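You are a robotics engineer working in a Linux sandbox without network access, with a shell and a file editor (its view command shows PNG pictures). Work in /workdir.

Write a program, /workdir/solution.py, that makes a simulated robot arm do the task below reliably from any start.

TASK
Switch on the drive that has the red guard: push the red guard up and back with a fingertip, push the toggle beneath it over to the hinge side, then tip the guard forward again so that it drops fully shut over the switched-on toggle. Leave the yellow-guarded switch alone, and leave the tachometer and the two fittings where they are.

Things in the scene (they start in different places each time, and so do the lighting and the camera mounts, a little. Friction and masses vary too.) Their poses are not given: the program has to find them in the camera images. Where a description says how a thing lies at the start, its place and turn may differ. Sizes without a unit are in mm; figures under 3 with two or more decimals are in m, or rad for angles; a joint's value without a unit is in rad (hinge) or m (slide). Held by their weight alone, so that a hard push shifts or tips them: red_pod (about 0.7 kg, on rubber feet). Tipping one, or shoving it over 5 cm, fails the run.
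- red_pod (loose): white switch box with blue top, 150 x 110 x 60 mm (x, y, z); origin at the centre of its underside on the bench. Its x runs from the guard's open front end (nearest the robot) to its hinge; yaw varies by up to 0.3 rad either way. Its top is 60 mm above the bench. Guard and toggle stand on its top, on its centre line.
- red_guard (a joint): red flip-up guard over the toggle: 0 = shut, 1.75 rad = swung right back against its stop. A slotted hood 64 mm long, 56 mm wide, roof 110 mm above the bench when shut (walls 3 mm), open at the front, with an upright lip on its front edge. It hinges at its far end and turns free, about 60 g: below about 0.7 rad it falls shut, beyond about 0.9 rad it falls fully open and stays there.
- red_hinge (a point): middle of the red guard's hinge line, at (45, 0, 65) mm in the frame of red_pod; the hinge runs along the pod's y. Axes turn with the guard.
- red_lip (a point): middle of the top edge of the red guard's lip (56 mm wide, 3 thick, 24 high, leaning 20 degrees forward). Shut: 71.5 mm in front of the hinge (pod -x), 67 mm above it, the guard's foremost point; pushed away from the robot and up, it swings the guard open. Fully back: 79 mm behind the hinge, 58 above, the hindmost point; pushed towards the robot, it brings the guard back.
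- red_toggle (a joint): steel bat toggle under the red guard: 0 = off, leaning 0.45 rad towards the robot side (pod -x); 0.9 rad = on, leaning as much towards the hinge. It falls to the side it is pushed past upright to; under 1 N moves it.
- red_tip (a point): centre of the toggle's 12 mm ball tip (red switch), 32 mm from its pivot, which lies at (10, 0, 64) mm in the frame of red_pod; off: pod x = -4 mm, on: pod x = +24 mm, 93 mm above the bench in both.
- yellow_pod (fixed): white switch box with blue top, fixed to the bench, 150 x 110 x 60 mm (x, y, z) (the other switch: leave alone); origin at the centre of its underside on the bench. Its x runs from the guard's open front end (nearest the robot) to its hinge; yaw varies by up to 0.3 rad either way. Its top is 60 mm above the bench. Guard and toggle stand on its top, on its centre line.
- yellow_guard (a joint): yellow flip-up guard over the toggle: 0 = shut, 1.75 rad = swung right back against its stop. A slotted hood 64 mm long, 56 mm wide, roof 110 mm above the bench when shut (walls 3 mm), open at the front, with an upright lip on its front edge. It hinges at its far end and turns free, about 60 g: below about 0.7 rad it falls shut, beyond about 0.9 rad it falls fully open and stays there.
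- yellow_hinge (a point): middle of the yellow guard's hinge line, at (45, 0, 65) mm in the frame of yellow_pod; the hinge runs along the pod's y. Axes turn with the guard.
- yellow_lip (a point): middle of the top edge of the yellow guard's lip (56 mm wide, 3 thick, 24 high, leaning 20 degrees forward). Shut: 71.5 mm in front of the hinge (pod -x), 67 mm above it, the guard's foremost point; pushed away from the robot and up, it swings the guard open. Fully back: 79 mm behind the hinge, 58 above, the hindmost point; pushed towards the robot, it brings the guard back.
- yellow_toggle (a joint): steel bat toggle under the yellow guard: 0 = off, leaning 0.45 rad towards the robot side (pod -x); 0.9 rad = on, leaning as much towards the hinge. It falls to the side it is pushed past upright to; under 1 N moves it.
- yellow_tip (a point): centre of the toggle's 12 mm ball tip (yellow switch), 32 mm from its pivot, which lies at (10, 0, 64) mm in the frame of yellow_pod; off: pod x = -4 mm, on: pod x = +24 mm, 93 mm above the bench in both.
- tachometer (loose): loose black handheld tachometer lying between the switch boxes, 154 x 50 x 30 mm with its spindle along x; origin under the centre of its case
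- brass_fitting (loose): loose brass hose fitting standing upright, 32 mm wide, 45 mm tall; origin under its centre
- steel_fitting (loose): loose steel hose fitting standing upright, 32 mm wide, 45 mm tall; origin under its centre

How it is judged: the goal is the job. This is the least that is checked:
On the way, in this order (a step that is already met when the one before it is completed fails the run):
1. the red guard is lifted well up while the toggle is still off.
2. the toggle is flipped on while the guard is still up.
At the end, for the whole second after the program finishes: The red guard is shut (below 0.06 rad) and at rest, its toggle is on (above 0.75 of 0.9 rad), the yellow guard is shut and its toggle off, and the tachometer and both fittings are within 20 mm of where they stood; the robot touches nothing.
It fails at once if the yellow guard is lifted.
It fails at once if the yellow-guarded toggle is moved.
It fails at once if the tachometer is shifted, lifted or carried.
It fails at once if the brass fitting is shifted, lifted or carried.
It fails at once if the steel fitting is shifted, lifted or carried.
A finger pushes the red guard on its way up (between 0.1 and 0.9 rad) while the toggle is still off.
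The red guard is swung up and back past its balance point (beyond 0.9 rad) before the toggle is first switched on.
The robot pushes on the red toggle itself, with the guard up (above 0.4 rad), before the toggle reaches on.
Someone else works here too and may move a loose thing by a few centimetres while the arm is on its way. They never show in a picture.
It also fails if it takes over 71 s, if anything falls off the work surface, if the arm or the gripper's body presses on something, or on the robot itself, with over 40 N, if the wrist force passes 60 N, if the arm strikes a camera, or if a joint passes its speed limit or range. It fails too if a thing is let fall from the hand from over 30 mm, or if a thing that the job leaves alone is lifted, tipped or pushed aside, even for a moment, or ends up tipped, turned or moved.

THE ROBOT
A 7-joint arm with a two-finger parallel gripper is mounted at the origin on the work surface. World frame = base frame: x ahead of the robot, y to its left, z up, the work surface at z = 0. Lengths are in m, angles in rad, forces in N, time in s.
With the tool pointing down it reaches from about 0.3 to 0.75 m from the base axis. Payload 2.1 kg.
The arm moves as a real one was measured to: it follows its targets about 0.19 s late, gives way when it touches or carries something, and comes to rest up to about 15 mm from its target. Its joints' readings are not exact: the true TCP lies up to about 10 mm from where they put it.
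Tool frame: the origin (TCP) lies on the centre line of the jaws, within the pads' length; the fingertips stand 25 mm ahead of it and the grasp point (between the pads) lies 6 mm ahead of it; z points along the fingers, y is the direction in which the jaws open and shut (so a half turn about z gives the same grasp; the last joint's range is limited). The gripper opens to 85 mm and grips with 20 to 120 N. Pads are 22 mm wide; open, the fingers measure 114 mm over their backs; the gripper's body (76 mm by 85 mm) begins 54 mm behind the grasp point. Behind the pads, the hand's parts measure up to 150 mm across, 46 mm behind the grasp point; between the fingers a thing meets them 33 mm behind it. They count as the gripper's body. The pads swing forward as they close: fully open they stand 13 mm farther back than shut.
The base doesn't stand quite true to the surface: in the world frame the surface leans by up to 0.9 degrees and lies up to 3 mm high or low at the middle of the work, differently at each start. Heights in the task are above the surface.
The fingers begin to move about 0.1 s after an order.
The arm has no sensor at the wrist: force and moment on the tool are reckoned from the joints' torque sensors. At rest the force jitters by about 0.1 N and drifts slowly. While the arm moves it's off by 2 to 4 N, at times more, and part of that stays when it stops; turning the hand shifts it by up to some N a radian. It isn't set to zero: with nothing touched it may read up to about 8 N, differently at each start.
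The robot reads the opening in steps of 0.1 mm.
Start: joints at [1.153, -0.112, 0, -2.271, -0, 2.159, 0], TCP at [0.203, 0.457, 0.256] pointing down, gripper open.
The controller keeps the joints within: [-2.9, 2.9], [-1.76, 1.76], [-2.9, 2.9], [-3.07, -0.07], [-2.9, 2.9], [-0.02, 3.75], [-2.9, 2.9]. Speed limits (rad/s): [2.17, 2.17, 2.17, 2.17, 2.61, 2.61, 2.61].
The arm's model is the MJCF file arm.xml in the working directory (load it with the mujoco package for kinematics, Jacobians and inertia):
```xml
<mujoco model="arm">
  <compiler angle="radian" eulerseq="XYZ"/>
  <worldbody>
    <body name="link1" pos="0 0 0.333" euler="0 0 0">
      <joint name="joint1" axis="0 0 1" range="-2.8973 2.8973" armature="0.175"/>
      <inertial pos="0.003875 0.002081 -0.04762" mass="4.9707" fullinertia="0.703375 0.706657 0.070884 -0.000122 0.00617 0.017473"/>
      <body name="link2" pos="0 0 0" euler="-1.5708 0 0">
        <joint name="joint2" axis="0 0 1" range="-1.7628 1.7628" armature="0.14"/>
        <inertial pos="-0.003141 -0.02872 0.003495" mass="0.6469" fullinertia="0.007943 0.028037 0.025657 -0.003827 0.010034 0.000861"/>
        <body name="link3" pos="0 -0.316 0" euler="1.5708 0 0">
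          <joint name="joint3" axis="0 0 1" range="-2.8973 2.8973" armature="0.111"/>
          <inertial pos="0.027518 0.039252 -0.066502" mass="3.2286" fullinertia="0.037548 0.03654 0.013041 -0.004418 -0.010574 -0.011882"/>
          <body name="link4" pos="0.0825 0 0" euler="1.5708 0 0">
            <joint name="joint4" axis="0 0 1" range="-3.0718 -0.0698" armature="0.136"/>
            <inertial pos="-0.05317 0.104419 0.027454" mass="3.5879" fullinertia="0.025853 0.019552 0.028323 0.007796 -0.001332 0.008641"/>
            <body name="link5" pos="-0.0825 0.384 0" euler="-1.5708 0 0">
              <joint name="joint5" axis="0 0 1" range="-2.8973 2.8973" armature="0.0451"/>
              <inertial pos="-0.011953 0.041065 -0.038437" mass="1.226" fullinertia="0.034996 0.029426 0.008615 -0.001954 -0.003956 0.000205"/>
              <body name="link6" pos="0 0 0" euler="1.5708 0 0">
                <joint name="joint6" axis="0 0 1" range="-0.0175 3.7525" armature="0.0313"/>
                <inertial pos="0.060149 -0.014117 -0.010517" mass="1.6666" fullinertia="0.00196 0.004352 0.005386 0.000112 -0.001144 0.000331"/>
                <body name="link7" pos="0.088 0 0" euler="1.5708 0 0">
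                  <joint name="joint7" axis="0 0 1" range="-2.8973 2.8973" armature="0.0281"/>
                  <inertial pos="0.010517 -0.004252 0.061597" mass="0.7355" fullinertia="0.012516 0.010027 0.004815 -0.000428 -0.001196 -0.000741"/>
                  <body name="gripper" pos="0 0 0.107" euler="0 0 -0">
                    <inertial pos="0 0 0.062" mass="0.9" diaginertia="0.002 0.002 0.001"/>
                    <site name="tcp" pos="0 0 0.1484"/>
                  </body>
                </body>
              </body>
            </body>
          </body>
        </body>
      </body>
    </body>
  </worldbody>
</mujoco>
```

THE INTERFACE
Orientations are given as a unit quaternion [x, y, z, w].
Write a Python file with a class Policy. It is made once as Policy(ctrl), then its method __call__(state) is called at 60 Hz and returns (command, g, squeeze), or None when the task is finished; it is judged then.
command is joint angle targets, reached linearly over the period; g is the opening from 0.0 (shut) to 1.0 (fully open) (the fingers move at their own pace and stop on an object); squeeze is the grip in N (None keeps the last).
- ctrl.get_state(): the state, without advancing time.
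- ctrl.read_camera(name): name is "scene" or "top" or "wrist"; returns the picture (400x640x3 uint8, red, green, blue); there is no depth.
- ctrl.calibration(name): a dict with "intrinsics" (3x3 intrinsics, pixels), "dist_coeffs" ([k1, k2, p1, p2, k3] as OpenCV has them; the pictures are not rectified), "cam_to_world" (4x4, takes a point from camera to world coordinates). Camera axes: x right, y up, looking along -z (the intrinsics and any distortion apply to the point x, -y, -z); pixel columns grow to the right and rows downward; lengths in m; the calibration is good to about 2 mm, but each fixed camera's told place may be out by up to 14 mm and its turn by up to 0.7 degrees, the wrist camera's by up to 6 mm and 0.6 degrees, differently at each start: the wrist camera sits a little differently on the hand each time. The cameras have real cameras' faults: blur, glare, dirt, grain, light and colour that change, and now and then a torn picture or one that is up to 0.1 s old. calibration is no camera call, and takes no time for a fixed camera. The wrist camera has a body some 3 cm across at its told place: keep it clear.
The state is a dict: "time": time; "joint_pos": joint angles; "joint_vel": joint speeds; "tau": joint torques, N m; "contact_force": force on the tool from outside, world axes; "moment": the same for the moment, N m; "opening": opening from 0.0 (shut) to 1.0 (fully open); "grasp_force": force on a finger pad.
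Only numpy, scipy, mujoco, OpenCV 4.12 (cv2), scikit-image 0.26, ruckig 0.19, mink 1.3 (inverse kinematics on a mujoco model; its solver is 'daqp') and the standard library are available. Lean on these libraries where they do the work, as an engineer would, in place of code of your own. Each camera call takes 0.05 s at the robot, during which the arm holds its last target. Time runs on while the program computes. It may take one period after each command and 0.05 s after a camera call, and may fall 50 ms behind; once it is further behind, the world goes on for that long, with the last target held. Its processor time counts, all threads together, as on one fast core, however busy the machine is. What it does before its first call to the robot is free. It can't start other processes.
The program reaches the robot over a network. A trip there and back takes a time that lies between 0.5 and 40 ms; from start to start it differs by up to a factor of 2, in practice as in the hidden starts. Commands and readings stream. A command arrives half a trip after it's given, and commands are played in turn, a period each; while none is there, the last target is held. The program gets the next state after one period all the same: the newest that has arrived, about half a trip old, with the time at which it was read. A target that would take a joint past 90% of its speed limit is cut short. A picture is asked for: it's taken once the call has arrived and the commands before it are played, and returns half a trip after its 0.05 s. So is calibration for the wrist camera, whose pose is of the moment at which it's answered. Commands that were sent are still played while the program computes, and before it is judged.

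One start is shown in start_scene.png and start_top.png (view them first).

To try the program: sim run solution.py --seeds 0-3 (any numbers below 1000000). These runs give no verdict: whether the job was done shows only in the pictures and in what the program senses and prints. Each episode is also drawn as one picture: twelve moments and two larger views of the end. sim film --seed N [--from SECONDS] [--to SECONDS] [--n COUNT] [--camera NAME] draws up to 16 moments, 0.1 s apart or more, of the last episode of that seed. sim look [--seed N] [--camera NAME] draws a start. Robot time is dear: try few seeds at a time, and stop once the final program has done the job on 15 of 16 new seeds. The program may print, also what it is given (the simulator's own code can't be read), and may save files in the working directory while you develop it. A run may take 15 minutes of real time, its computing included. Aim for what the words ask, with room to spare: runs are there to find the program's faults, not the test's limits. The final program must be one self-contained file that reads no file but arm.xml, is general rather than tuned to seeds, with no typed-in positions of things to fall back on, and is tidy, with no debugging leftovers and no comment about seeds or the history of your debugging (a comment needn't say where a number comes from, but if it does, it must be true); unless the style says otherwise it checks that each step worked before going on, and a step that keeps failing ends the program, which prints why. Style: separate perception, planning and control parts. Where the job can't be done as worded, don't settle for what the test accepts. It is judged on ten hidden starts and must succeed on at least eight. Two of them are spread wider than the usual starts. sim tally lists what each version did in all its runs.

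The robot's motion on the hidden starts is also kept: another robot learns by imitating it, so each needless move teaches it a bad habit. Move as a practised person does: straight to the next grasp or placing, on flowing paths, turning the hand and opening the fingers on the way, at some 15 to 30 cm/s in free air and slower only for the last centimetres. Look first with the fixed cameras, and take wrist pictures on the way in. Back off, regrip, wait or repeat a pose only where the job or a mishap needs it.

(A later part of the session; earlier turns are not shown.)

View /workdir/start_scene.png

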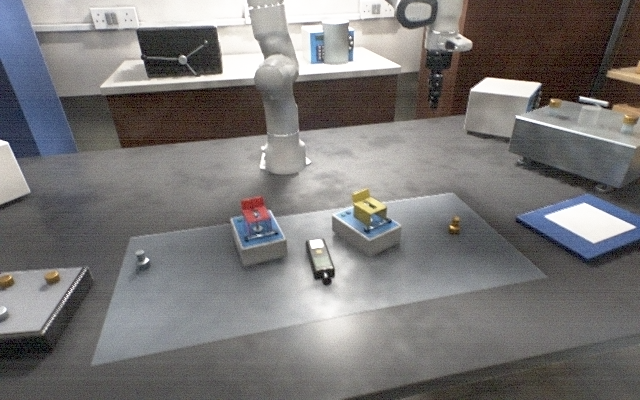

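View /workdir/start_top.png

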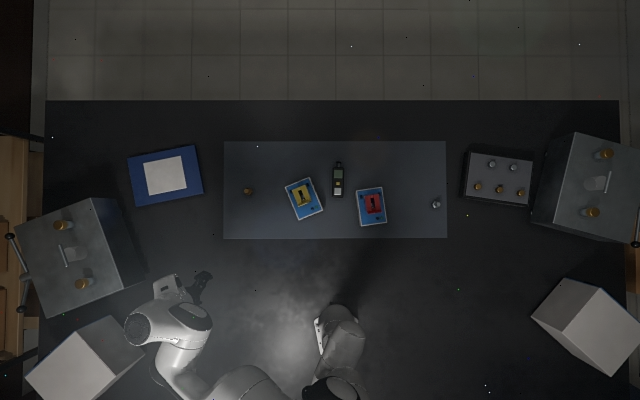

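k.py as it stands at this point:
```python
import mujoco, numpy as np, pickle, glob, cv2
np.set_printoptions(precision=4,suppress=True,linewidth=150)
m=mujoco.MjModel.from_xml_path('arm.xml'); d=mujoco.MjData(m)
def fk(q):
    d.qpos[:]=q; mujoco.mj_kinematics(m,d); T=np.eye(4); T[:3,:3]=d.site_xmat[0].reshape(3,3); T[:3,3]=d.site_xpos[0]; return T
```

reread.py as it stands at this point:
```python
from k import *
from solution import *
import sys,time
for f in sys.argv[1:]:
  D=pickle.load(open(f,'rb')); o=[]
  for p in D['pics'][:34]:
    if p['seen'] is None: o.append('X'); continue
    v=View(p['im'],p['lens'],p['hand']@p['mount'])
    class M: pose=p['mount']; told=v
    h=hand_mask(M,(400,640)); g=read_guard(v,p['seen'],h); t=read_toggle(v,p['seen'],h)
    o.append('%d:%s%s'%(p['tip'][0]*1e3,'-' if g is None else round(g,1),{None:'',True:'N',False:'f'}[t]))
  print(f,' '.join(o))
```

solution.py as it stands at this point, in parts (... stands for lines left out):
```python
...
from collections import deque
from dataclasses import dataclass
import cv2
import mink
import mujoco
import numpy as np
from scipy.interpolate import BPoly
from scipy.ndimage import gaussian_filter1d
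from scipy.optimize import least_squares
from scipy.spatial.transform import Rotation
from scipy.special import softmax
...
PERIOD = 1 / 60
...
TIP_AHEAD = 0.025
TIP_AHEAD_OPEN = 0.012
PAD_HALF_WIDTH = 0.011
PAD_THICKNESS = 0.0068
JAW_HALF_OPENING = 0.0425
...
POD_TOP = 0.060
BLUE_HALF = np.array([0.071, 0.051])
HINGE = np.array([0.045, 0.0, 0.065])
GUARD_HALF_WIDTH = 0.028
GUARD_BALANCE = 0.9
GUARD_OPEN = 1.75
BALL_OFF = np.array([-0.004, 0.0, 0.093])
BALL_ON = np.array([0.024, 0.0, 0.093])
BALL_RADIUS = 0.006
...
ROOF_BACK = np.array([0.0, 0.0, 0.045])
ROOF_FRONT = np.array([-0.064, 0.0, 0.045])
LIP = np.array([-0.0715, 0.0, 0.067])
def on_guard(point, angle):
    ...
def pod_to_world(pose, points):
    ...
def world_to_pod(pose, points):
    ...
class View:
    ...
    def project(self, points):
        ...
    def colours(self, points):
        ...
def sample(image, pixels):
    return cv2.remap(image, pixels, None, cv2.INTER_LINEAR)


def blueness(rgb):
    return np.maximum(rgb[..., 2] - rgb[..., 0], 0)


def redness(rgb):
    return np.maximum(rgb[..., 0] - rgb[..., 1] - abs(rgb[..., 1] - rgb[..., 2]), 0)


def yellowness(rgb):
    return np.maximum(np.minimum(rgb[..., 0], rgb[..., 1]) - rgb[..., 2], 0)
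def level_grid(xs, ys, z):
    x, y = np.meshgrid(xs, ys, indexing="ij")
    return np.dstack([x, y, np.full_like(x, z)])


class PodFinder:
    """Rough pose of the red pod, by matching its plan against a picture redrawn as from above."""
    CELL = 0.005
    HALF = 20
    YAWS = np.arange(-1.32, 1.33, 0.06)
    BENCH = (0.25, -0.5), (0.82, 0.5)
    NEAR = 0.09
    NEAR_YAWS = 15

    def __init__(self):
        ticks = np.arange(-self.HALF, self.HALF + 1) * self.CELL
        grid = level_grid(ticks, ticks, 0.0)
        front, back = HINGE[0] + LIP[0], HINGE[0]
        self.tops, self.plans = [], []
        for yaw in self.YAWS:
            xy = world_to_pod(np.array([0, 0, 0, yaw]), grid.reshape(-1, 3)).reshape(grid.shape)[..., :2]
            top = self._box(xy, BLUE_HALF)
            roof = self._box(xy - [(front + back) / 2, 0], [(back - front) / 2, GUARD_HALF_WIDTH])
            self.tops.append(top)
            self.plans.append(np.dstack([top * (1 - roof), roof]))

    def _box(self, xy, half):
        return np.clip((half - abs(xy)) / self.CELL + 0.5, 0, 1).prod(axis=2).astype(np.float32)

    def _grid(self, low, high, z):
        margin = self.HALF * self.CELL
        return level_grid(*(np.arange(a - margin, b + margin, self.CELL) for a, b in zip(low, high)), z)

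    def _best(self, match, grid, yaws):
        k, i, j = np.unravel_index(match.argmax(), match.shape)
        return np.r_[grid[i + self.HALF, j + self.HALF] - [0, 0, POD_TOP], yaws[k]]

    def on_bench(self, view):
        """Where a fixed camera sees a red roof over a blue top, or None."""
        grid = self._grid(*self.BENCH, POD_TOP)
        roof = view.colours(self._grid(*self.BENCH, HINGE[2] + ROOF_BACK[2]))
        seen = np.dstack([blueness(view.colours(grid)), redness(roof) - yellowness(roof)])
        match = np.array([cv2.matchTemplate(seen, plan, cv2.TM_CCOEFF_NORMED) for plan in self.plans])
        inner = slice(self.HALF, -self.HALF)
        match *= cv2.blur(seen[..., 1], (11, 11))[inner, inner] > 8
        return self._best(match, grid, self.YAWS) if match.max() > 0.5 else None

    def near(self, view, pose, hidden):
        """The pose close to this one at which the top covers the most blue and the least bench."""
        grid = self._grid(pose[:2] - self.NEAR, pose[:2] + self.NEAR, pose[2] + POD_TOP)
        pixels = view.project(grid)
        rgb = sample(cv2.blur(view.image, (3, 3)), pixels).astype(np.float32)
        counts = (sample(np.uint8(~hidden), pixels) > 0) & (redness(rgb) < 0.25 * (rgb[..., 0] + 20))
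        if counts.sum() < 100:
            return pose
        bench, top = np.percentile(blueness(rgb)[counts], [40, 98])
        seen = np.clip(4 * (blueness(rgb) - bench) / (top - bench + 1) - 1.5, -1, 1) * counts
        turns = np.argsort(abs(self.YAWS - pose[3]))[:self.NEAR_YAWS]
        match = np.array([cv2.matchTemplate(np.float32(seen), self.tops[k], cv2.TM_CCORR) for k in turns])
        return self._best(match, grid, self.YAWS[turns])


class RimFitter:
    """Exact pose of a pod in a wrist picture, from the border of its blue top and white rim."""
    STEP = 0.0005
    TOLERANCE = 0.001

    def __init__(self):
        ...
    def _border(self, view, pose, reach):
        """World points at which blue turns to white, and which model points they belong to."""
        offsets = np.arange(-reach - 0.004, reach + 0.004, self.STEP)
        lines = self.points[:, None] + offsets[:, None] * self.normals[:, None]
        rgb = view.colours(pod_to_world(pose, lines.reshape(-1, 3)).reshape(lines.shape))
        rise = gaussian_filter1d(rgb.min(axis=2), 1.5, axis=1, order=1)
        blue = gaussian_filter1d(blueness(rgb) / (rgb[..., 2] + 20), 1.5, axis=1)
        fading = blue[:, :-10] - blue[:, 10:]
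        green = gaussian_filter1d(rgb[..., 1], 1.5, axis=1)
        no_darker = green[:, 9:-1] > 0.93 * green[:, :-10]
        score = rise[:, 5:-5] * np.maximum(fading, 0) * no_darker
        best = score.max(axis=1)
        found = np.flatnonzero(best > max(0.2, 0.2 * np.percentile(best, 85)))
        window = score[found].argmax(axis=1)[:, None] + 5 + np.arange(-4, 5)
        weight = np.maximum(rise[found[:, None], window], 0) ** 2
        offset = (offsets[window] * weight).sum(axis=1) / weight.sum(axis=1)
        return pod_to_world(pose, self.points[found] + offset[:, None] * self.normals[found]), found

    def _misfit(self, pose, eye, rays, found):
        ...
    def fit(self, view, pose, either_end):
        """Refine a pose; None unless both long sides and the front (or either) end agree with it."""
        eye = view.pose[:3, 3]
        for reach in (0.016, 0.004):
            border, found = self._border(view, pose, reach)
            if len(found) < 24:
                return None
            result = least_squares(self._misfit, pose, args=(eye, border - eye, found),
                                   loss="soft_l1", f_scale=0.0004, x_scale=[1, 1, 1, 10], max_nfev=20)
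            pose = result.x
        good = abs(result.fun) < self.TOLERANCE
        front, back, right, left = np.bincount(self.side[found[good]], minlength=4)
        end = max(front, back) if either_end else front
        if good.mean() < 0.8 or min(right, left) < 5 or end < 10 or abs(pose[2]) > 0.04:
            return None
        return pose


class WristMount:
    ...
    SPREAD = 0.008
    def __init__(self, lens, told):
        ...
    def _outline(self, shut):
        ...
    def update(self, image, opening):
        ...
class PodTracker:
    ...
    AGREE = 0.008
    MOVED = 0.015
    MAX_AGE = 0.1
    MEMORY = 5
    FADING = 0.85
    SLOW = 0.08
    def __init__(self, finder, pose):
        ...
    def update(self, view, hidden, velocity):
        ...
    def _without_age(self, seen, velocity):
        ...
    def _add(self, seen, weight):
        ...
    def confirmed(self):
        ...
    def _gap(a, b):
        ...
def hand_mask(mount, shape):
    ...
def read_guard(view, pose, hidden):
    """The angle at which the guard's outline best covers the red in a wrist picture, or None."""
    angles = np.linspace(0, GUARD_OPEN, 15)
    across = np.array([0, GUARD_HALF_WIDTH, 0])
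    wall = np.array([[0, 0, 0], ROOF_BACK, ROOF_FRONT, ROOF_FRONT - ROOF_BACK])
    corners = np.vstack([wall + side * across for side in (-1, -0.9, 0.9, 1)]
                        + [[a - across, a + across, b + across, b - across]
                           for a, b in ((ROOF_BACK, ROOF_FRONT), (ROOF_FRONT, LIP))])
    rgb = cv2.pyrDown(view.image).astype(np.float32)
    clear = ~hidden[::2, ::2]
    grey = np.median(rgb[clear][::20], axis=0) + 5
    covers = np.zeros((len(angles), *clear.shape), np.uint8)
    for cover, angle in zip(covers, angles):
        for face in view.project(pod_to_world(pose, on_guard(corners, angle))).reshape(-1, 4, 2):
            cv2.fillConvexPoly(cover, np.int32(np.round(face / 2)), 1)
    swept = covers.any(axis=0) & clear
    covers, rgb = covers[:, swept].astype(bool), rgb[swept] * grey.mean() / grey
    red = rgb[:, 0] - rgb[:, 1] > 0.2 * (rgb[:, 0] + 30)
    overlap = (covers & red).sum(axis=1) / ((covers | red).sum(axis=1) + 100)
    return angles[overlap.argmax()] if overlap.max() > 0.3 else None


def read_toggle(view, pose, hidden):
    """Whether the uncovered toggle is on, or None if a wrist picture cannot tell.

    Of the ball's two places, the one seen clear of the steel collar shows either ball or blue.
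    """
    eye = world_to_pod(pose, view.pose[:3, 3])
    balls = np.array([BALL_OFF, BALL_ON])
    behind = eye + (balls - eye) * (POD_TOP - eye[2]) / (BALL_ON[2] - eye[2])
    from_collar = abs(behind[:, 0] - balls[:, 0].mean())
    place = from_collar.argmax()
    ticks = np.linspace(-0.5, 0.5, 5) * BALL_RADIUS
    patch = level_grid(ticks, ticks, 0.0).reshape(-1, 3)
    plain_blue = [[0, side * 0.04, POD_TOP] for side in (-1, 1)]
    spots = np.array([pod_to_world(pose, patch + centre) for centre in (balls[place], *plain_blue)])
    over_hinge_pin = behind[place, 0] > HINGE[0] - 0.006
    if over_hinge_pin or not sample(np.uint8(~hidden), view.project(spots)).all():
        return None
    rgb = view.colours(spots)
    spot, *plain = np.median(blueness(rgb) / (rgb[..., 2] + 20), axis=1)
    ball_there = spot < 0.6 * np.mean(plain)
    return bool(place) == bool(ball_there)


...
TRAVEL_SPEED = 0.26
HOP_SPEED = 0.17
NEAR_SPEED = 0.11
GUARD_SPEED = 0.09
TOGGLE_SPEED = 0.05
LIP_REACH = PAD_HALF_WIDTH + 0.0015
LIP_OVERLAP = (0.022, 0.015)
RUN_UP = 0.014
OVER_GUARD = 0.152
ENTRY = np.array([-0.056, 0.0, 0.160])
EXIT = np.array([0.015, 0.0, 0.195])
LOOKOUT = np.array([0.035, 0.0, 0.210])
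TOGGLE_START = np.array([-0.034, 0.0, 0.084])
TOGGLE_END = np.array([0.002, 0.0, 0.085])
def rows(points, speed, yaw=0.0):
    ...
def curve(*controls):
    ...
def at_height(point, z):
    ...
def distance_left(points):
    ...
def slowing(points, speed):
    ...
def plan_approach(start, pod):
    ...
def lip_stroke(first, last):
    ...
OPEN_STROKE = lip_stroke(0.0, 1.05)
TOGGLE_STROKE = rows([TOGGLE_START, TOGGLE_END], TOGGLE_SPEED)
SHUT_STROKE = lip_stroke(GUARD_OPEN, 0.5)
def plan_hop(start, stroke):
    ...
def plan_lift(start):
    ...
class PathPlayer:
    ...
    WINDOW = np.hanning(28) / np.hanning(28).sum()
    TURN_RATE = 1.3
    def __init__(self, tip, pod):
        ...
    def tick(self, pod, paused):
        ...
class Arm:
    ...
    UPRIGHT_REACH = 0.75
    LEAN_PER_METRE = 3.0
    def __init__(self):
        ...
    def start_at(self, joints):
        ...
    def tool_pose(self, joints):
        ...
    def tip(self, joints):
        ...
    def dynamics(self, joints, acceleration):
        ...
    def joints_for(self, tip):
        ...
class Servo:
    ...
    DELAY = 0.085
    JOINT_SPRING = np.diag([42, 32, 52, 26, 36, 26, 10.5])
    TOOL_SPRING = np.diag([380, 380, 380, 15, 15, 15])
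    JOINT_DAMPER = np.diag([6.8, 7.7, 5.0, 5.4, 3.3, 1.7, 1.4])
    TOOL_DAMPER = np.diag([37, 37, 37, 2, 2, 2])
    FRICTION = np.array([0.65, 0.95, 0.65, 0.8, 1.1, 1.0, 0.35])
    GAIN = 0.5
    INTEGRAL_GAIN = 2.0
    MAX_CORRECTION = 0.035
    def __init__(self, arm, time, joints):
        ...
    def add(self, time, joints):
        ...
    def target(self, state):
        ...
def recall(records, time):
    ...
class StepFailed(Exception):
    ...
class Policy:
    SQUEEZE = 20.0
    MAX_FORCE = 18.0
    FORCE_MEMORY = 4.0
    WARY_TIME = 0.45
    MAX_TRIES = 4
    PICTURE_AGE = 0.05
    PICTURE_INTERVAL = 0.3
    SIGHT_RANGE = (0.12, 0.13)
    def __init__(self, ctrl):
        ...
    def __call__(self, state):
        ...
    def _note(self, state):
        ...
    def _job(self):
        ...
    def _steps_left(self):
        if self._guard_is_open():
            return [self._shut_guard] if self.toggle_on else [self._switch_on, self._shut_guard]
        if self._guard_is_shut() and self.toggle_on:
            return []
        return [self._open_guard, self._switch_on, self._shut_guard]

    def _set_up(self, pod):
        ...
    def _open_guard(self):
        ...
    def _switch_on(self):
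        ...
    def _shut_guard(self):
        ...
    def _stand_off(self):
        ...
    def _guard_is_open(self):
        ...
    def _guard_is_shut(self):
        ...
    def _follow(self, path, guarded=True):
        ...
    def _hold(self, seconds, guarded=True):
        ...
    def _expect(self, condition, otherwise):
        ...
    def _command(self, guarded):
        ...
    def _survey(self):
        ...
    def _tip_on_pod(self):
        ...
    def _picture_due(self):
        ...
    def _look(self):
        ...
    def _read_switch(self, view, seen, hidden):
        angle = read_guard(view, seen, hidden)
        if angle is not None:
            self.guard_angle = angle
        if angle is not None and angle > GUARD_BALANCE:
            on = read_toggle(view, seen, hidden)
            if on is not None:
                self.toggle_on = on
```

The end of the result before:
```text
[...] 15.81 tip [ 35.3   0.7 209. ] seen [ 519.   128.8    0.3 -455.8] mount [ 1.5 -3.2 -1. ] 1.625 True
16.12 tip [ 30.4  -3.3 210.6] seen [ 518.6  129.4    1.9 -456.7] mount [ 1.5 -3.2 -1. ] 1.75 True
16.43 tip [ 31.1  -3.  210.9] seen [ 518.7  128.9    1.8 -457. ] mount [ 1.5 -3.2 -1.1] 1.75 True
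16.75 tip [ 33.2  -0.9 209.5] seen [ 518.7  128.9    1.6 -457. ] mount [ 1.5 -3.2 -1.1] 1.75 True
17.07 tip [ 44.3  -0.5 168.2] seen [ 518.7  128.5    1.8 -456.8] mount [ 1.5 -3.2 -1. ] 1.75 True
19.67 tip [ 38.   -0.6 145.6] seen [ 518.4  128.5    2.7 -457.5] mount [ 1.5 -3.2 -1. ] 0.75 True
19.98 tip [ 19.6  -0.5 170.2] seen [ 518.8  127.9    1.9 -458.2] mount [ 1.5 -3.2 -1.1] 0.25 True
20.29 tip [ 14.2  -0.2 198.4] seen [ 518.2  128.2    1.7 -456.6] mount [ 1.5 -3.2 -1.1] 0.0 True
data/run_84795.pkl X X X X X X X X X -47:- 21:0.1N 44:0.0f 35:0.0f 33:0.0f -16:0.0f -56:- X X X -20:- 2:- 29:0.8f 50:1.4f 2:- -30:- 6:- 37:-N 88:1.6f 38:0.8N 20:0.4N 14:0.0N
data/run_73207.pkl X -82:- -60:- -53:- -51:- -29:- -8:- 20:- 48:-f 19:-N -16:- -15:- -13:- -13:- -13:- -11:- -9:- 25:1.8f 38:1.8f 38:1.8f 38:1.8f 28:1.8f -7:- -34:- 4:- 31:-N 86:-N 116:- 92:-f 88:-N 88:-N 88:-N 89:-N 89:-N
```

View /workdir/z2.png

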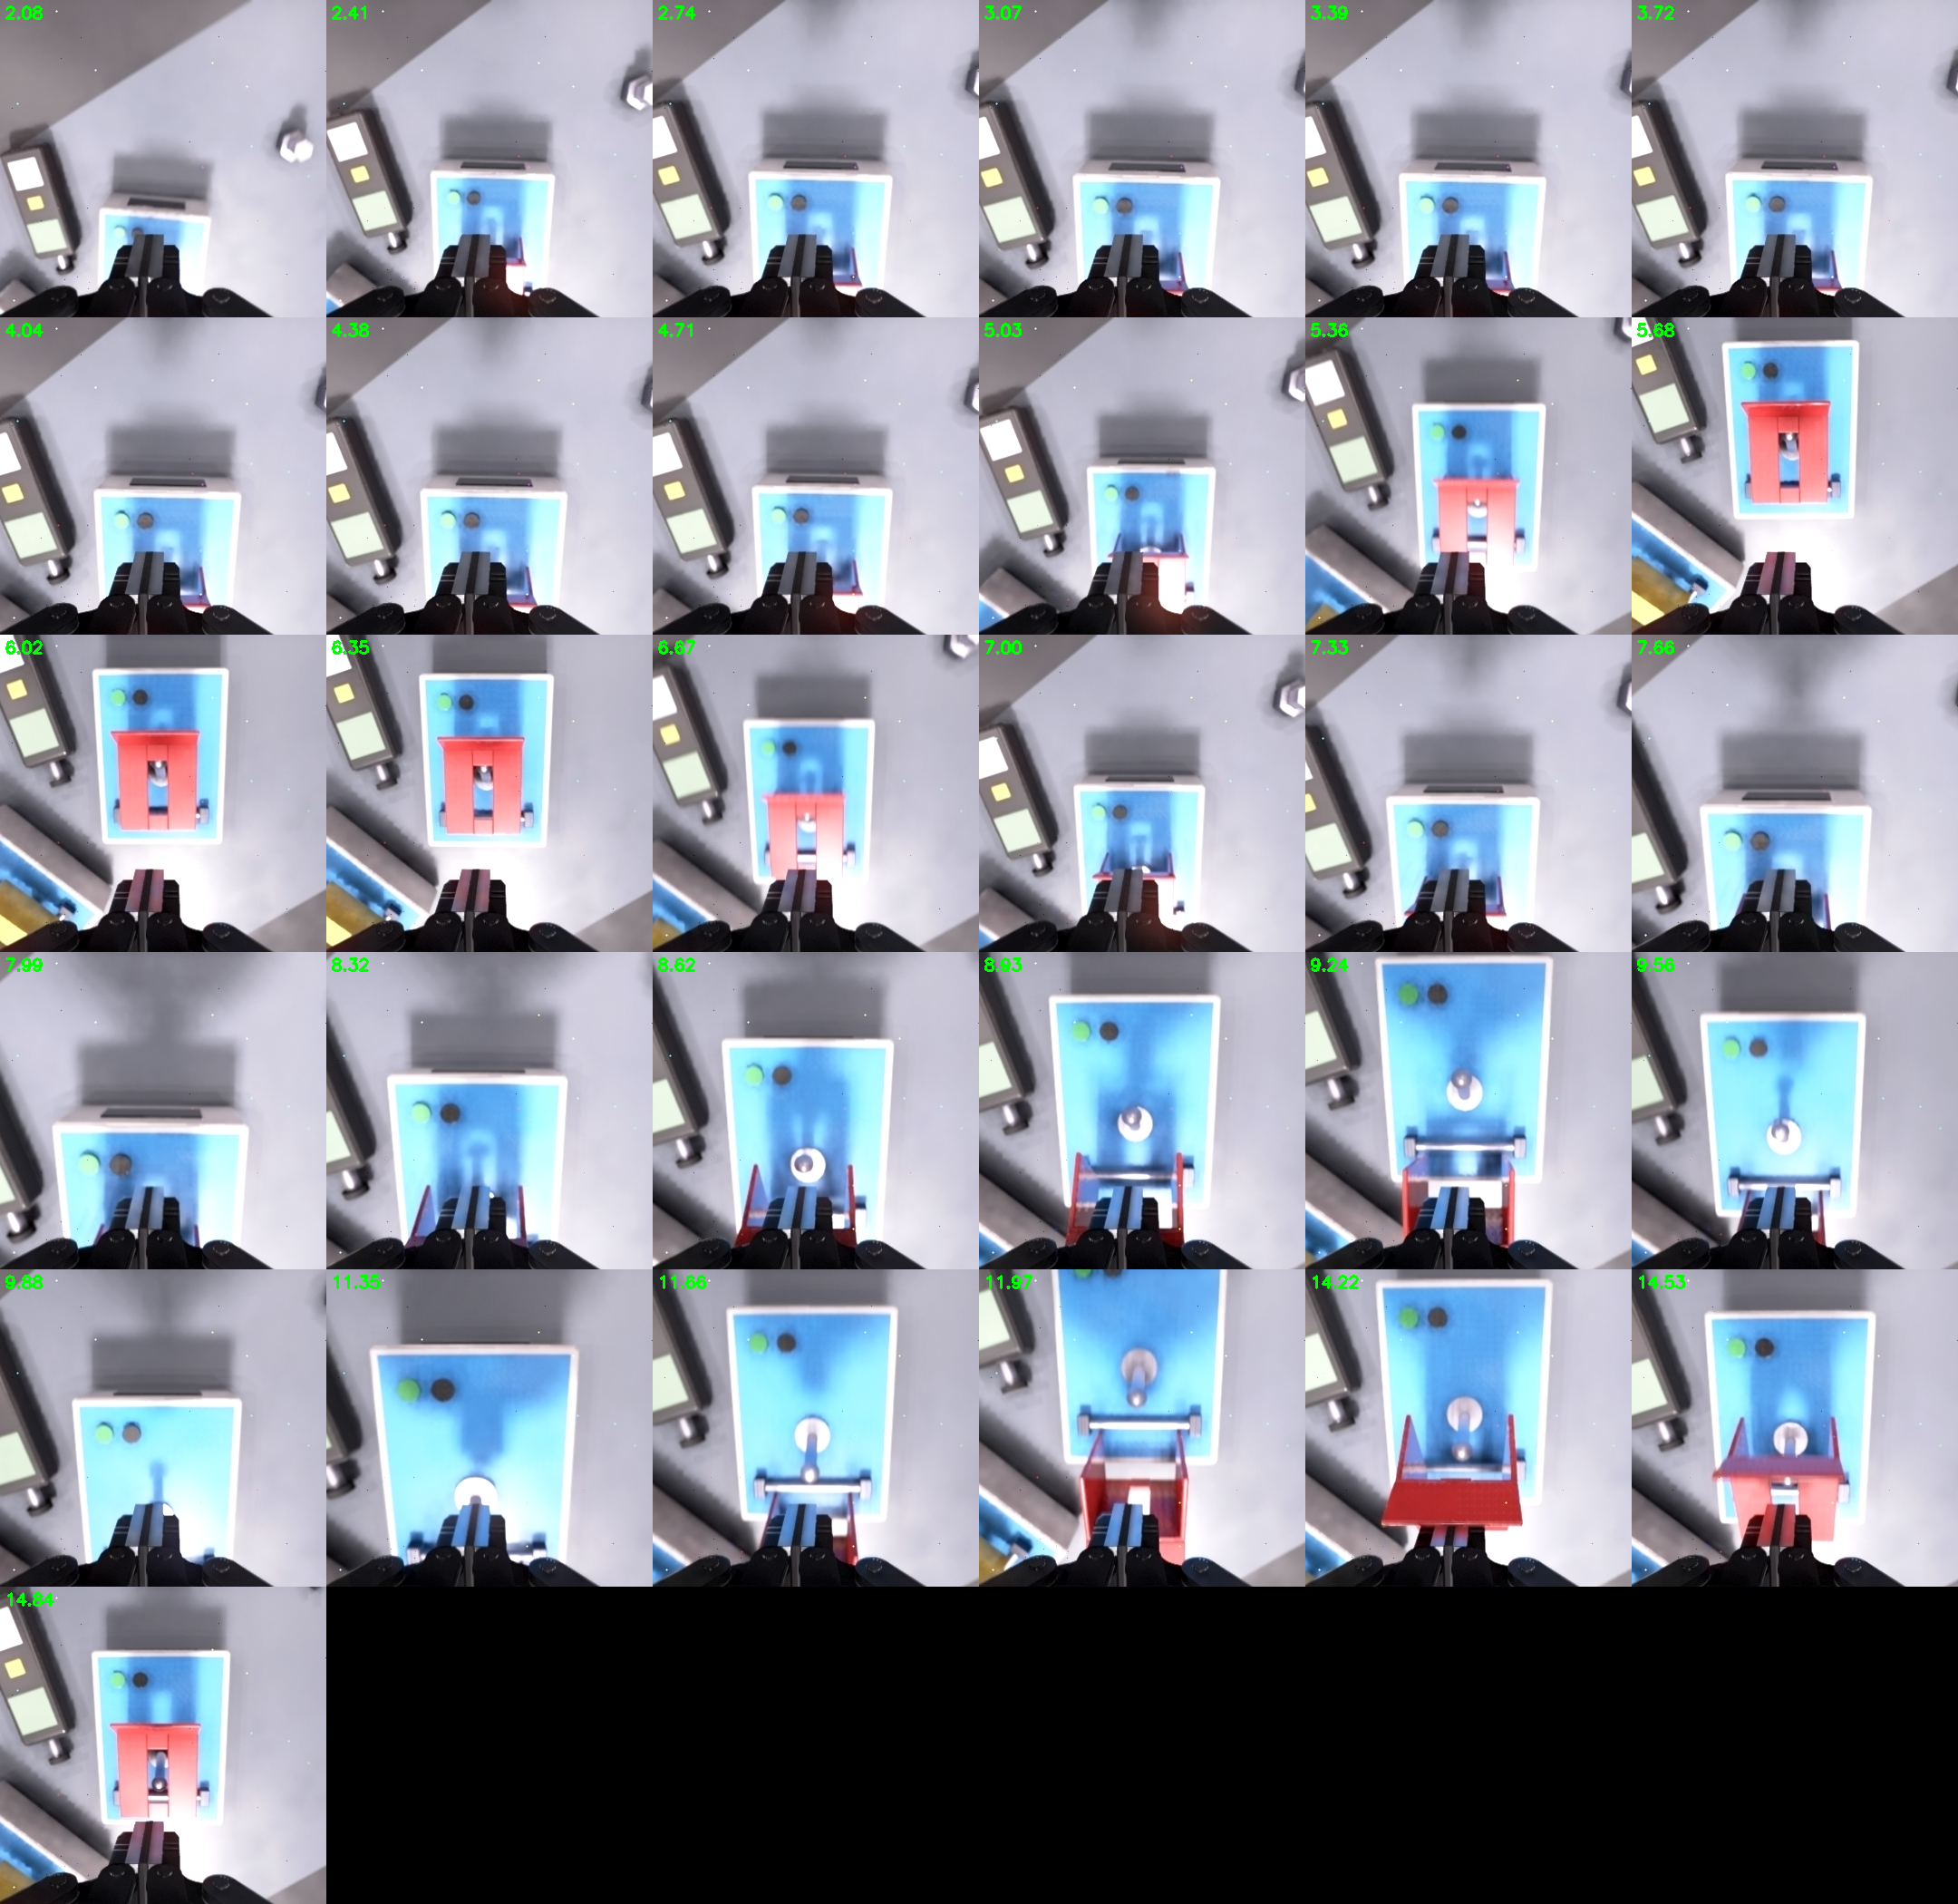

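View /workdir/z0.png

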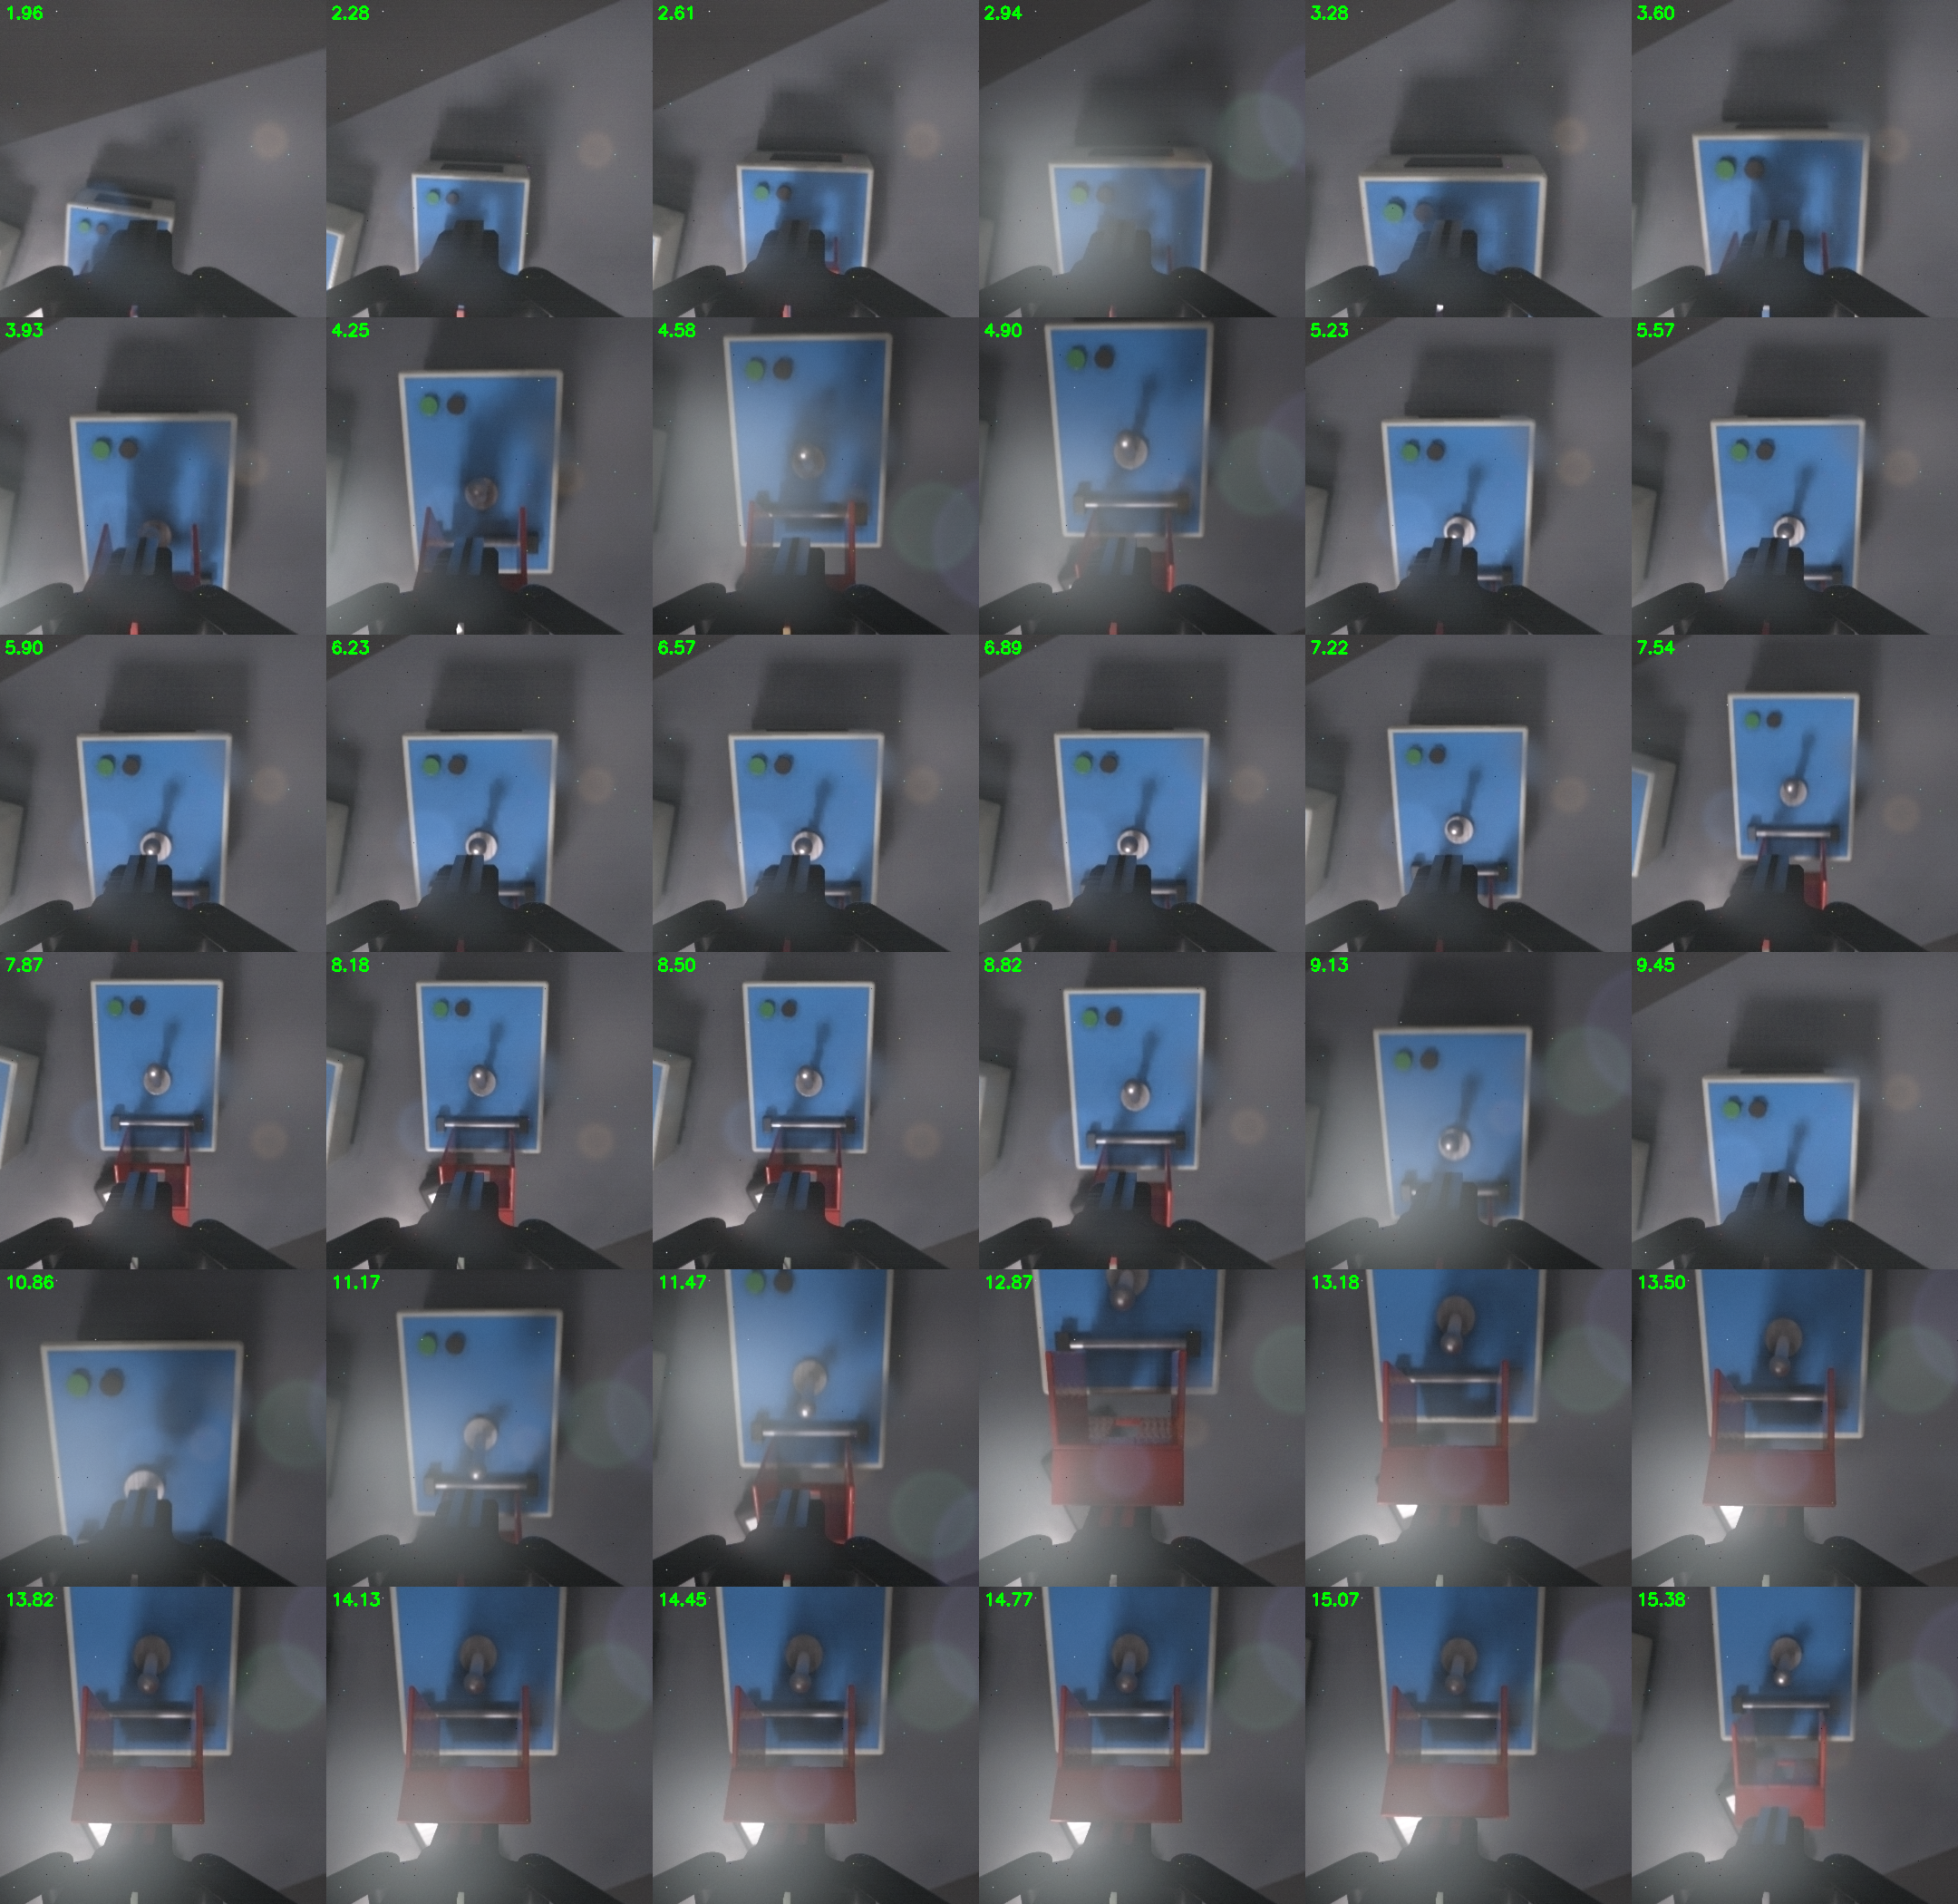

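```bash
cd /workdir; python - <<'E'
s=open('solution.py').read()
def rep(a,b):
    global s
    assert a in s,a
    s=s.replace(a,b)
a=s.index("        blue = gaussian_filter1d(blueness"); b=s.index("        weight = np.maximum(rise")
s=s[:a]+'''        smooth = gaussian_filter1d(rgb, 1.5, axis=1)
        inside, outside = smooth[:, :-2 * self.SPAN], smooth[:, 2 * self.SPAN:]
        blue_in, blue_out = blue_share(inside), blue_share(outside)
        fading = np.maximum(blue_in - blue_out, 0) / (blue_in + 0.05)
        no_darker = outside[..., 1] > 0.93 * inside[..., 1]
        score = rise[:, self.SPAN:-self.SPAN] * fading ** 2 * no_darker
        best = score.max(axis=1)
        found = np.flatnonzero(best > max(0.2, 0.15 * np.percentile(best, 85)))
        window = score[found].argmax(axis=1)[:, None] + np.arange(2 * self.SPAN + 1)
'''+s[b:]
rep("    STEP = 0.0005\n","    STEP = 0.0005\n    SPAN = 4\n")
rep("def redness(rgb)",'''def blue_share(rgb):
    return blueness(rgb) / (rgb[..., 2] + 20)


def redness(rgb)''')
rep('''    rgb = view.colours(spots)
    spot, *plain = np.median(blueness(rgb) / (rgb[..., 2] + 20), axis=1)''','''    spot, *plain = np.median(blue_share(view.colours(spots)), axis=1)''')
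rep('''        end = max(front, back) if either_end else front
''','''        front_cut_off = view.project(pod_to_world(pose, self.points[self.side == 0]))[:, 1].min() < 8
        end = max(front, back) if either_end and front_cut_off else front
''')
rep("good.mean() < 0.8","good.mean() < 0.75")
a=s.index("    red = rgb[:, 0] - rgb[:, 1] >"); b=s.index("def read_toggle")
s=s[:a]+'''    red_not_blue = np.clip(10 * (rgb[:, 0] - rgb[:, 1]) / (rgb[:, 0] + rgb[:, 1] + 20) - 0.3, -1, 1)
    score = covers @ red_not_blue
    is_open = angles > GUARD_BALANCE
    return angles[score.argmax()] if abs(score[is_open].max() - score[~is_open].max()) > 40 else None


'''+s[b:]
rep('''"""The angle at which the guard's outline best covers the red in a wrist picture, or None."""''','''"""The angle at which the guard covers the most red and the least blue in a wrist picture.

    None if the picture does not tell on which side of its balance point the guard is.
    """''')
rep("covers[:, swept].astype(bool)","covers[:, swept]")
rep("if angle is not None and angle > GUARD_BALANCE:","if self._guard_is_open():")
open('solution.py','w').write(s)
E
cat > reread.py <<'E'
from k import *
from solution import *
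import sys
F=PodFinder()
for f in sys.argv[1:]:
  D=pickle.load(open(f,'rb')); o=[]; pod=D['pics'][-1]['pod']
  for i,p in enumerate(D['pics']):
    v=View(p['im'],p['lens'],p['hand']@p['mount'])
    class M: pose=p['mount']; told=v
    h=hand_mask(M,(400,640)); T=PodTracker(F,pod if i>3 else D['x'][0][1]); T.sightings=[pod]; T.weights=[1]; seen=T.update(v,h,np.zeros(3))
    if seen is None: o.append('%d:X'%(p['tip'][0]*1e3)); continue
    g=read_guard(v,seen,h); t=read_toggle(v,seen,h); e=np.linalg.norm((seen-pod)[:3])*1e3
    o.append('%d:%s%s%s'%(p['tip'][0]*1e3,'-' if g is None else round(g,1),{None:'',True:'N',False:'f'}[t],'(%d)'%e if e>4 else ''))
  print(f,' '.join(o))
E
python reread.py data/run*.pkl
```

```text
data/run_12077.pkl -210:X -129:X -66:0.0(18) -55:0.0 -44:0.0 -48:- -27:0.1(10) -3:0.5 26:-f 50:1.2f(5) 7:1.6f(13) -32:-(10) 4:1.4 33:1.8N 91:1.8N 96:X 68:X 39:0.8N 20:0.2N 12:0.0N
data/run_27945.pkl -117:0.0(6) -81:0.0(15) -58:-(4) -55:- -54:- -49:-(4) -24:- -2:0.5 26:0.8f(7) 51:1.2f(4) 5:1.6f -32:- 5:1.1 33:1.8N 37:0.8N(5) 19:0.0N 13:0.0N
data/run_55758.pkl -109:X -81:-(5) -59:0.2(17) -52:- -52:-(6) -31:- -10:0.4(5) 17:0.8 47:1.1f 28:1.6f -27:- -35:-(9) 7:1.0 36:1.6(12) 91:1.8N(14) 38:0.8N(4) 19:0.2N 12:0.0N
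data/run_64215.pkl -103:-(13) -63:0.0(11) -57:0.0 -57:0.1 -57:0.2 -56:0.1 -56:0.0 -56:0.0 -55:0.0 -40:0.0 26:0.0f 61:0.0f 56:0.0f 55:0.0f 25:0.0f(12) -36:0.0 -56:0.0(5) -56:- -50:- -29:-(9) -9:0.5 17:0.8 46:1.1f 27:1.6f -21:1.6 -32:- 5:1.0 37:1.6N 87:1.8N 115:1.6 88:1.4N(8) 59:1.0N(6) 32:0.6N 16:0.0N 13:0.0N
data/run_73207.pkl -103:X -82:-(4) -60:-(9) -53:- -51:- -29:- -8:- 20:- 48:1.1f(6) 19:1.8f(13) -16:- -15:1.8 -13:1.4 -13:1.6 -13:1.6 -11:1.8 -9:1.5 25:1.8f 38:1.8f 38:1.8f 38:1.8f 28:1.8f -7:1.8 -34:-(13) 4:- 31:1.8N 86:1.8N(14) 116:1.6(4) 92:1.4N(4) 88:1.1N 88:1.1N 88:1.1N 89:1.1N 89:1.2N 89:1.1N 90:1.6N 35:1.8N 30:1.8N 31:1.8N 33:1.8N 44:1.8N 38:0.8N(4) 19:0.1N 14:0.0N
data/run_73649.pkl -105:X -63:-(4) -57:0.1 -57:- -56:- -56:- -56:- -55:- -54:0.0 -45:0.0 25:0.0f 60:0.0f 55:0.0N 54:0.0N 26:0.0N -39:0.0 -57:0.0 -55:- -51:- -29:0.1(8) -9:0.4 17:0.8 45:1.1f 27:1.6f -24:1.5 -33:-(5) 5:1.0 34:1.8N 88:1.8N 114:X 87:X 59:0.9N 31:0.6N 16:0.0N 13:0.0N
data/run_79158.pkl -1:0.0N(4) -23:0.0(25) -60:0.0(5) -53:0.0 -51:- -46:- -23:-(6) 0:0.5 29:0.8f(4) 48:1.2f -6:1.8f(17) -31:-(6) 4:1.0 35:1.8N 89:1.8N 115:X 90:X 60:X 32:0.6N 17:0.1N(10) 14:0.0N
data/run_83518.pkl -38:X -52:0.0(4) -57:0.0(19) -54:0.0 -51:- -45:- -26:- -2:0.5(7) 26:-f 50:1.2f(4) 5:1.8f -31:- 5:1.0 37:1.6N 88:1.8N 117:X 91:X 62:X 35:0.8N(7) 18:0.0N 12:0.0N
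data/run_84795.pkl -104:X -62:-(4) -57:- -57:- -57:- -56:- -56:- -55:- -55:- -47:-(7) 21:0.0f(20) 44:0.0f 35:0.0f 33:0.0f -16:0.0f -56:- -54:- -54:-(7) -42:-(4) -20:- 2:- 29:-f 50:1.5f 2:1.8 -30:- 6:1.5 37:1.8N 88:1.8N(5) 38:0.8N 20:0.4N(13) 14:0.0N
data/run_94060.pkl -106:X -79:-(4) -59:-(13) -54:-(4) -50:- -29:- -8:0.6 19:0.9f 48:1.1f(5) 30:1.6f -31:- -35:- 6:1.1 32:1.6N(6) 37:0.6N 19:0.0N 11:0.0N
data/run_99233.pkl -106:X -83:-(5) -60:-(17) -53:- -51:- -30:- -7:0.5 18:0.9 48:1.1f(6) 33:1.6f -30:- -36:-(8) 6:-(11) 36:1.6N(11) 38:0.6N 19:0.1N 12:0.0N
```

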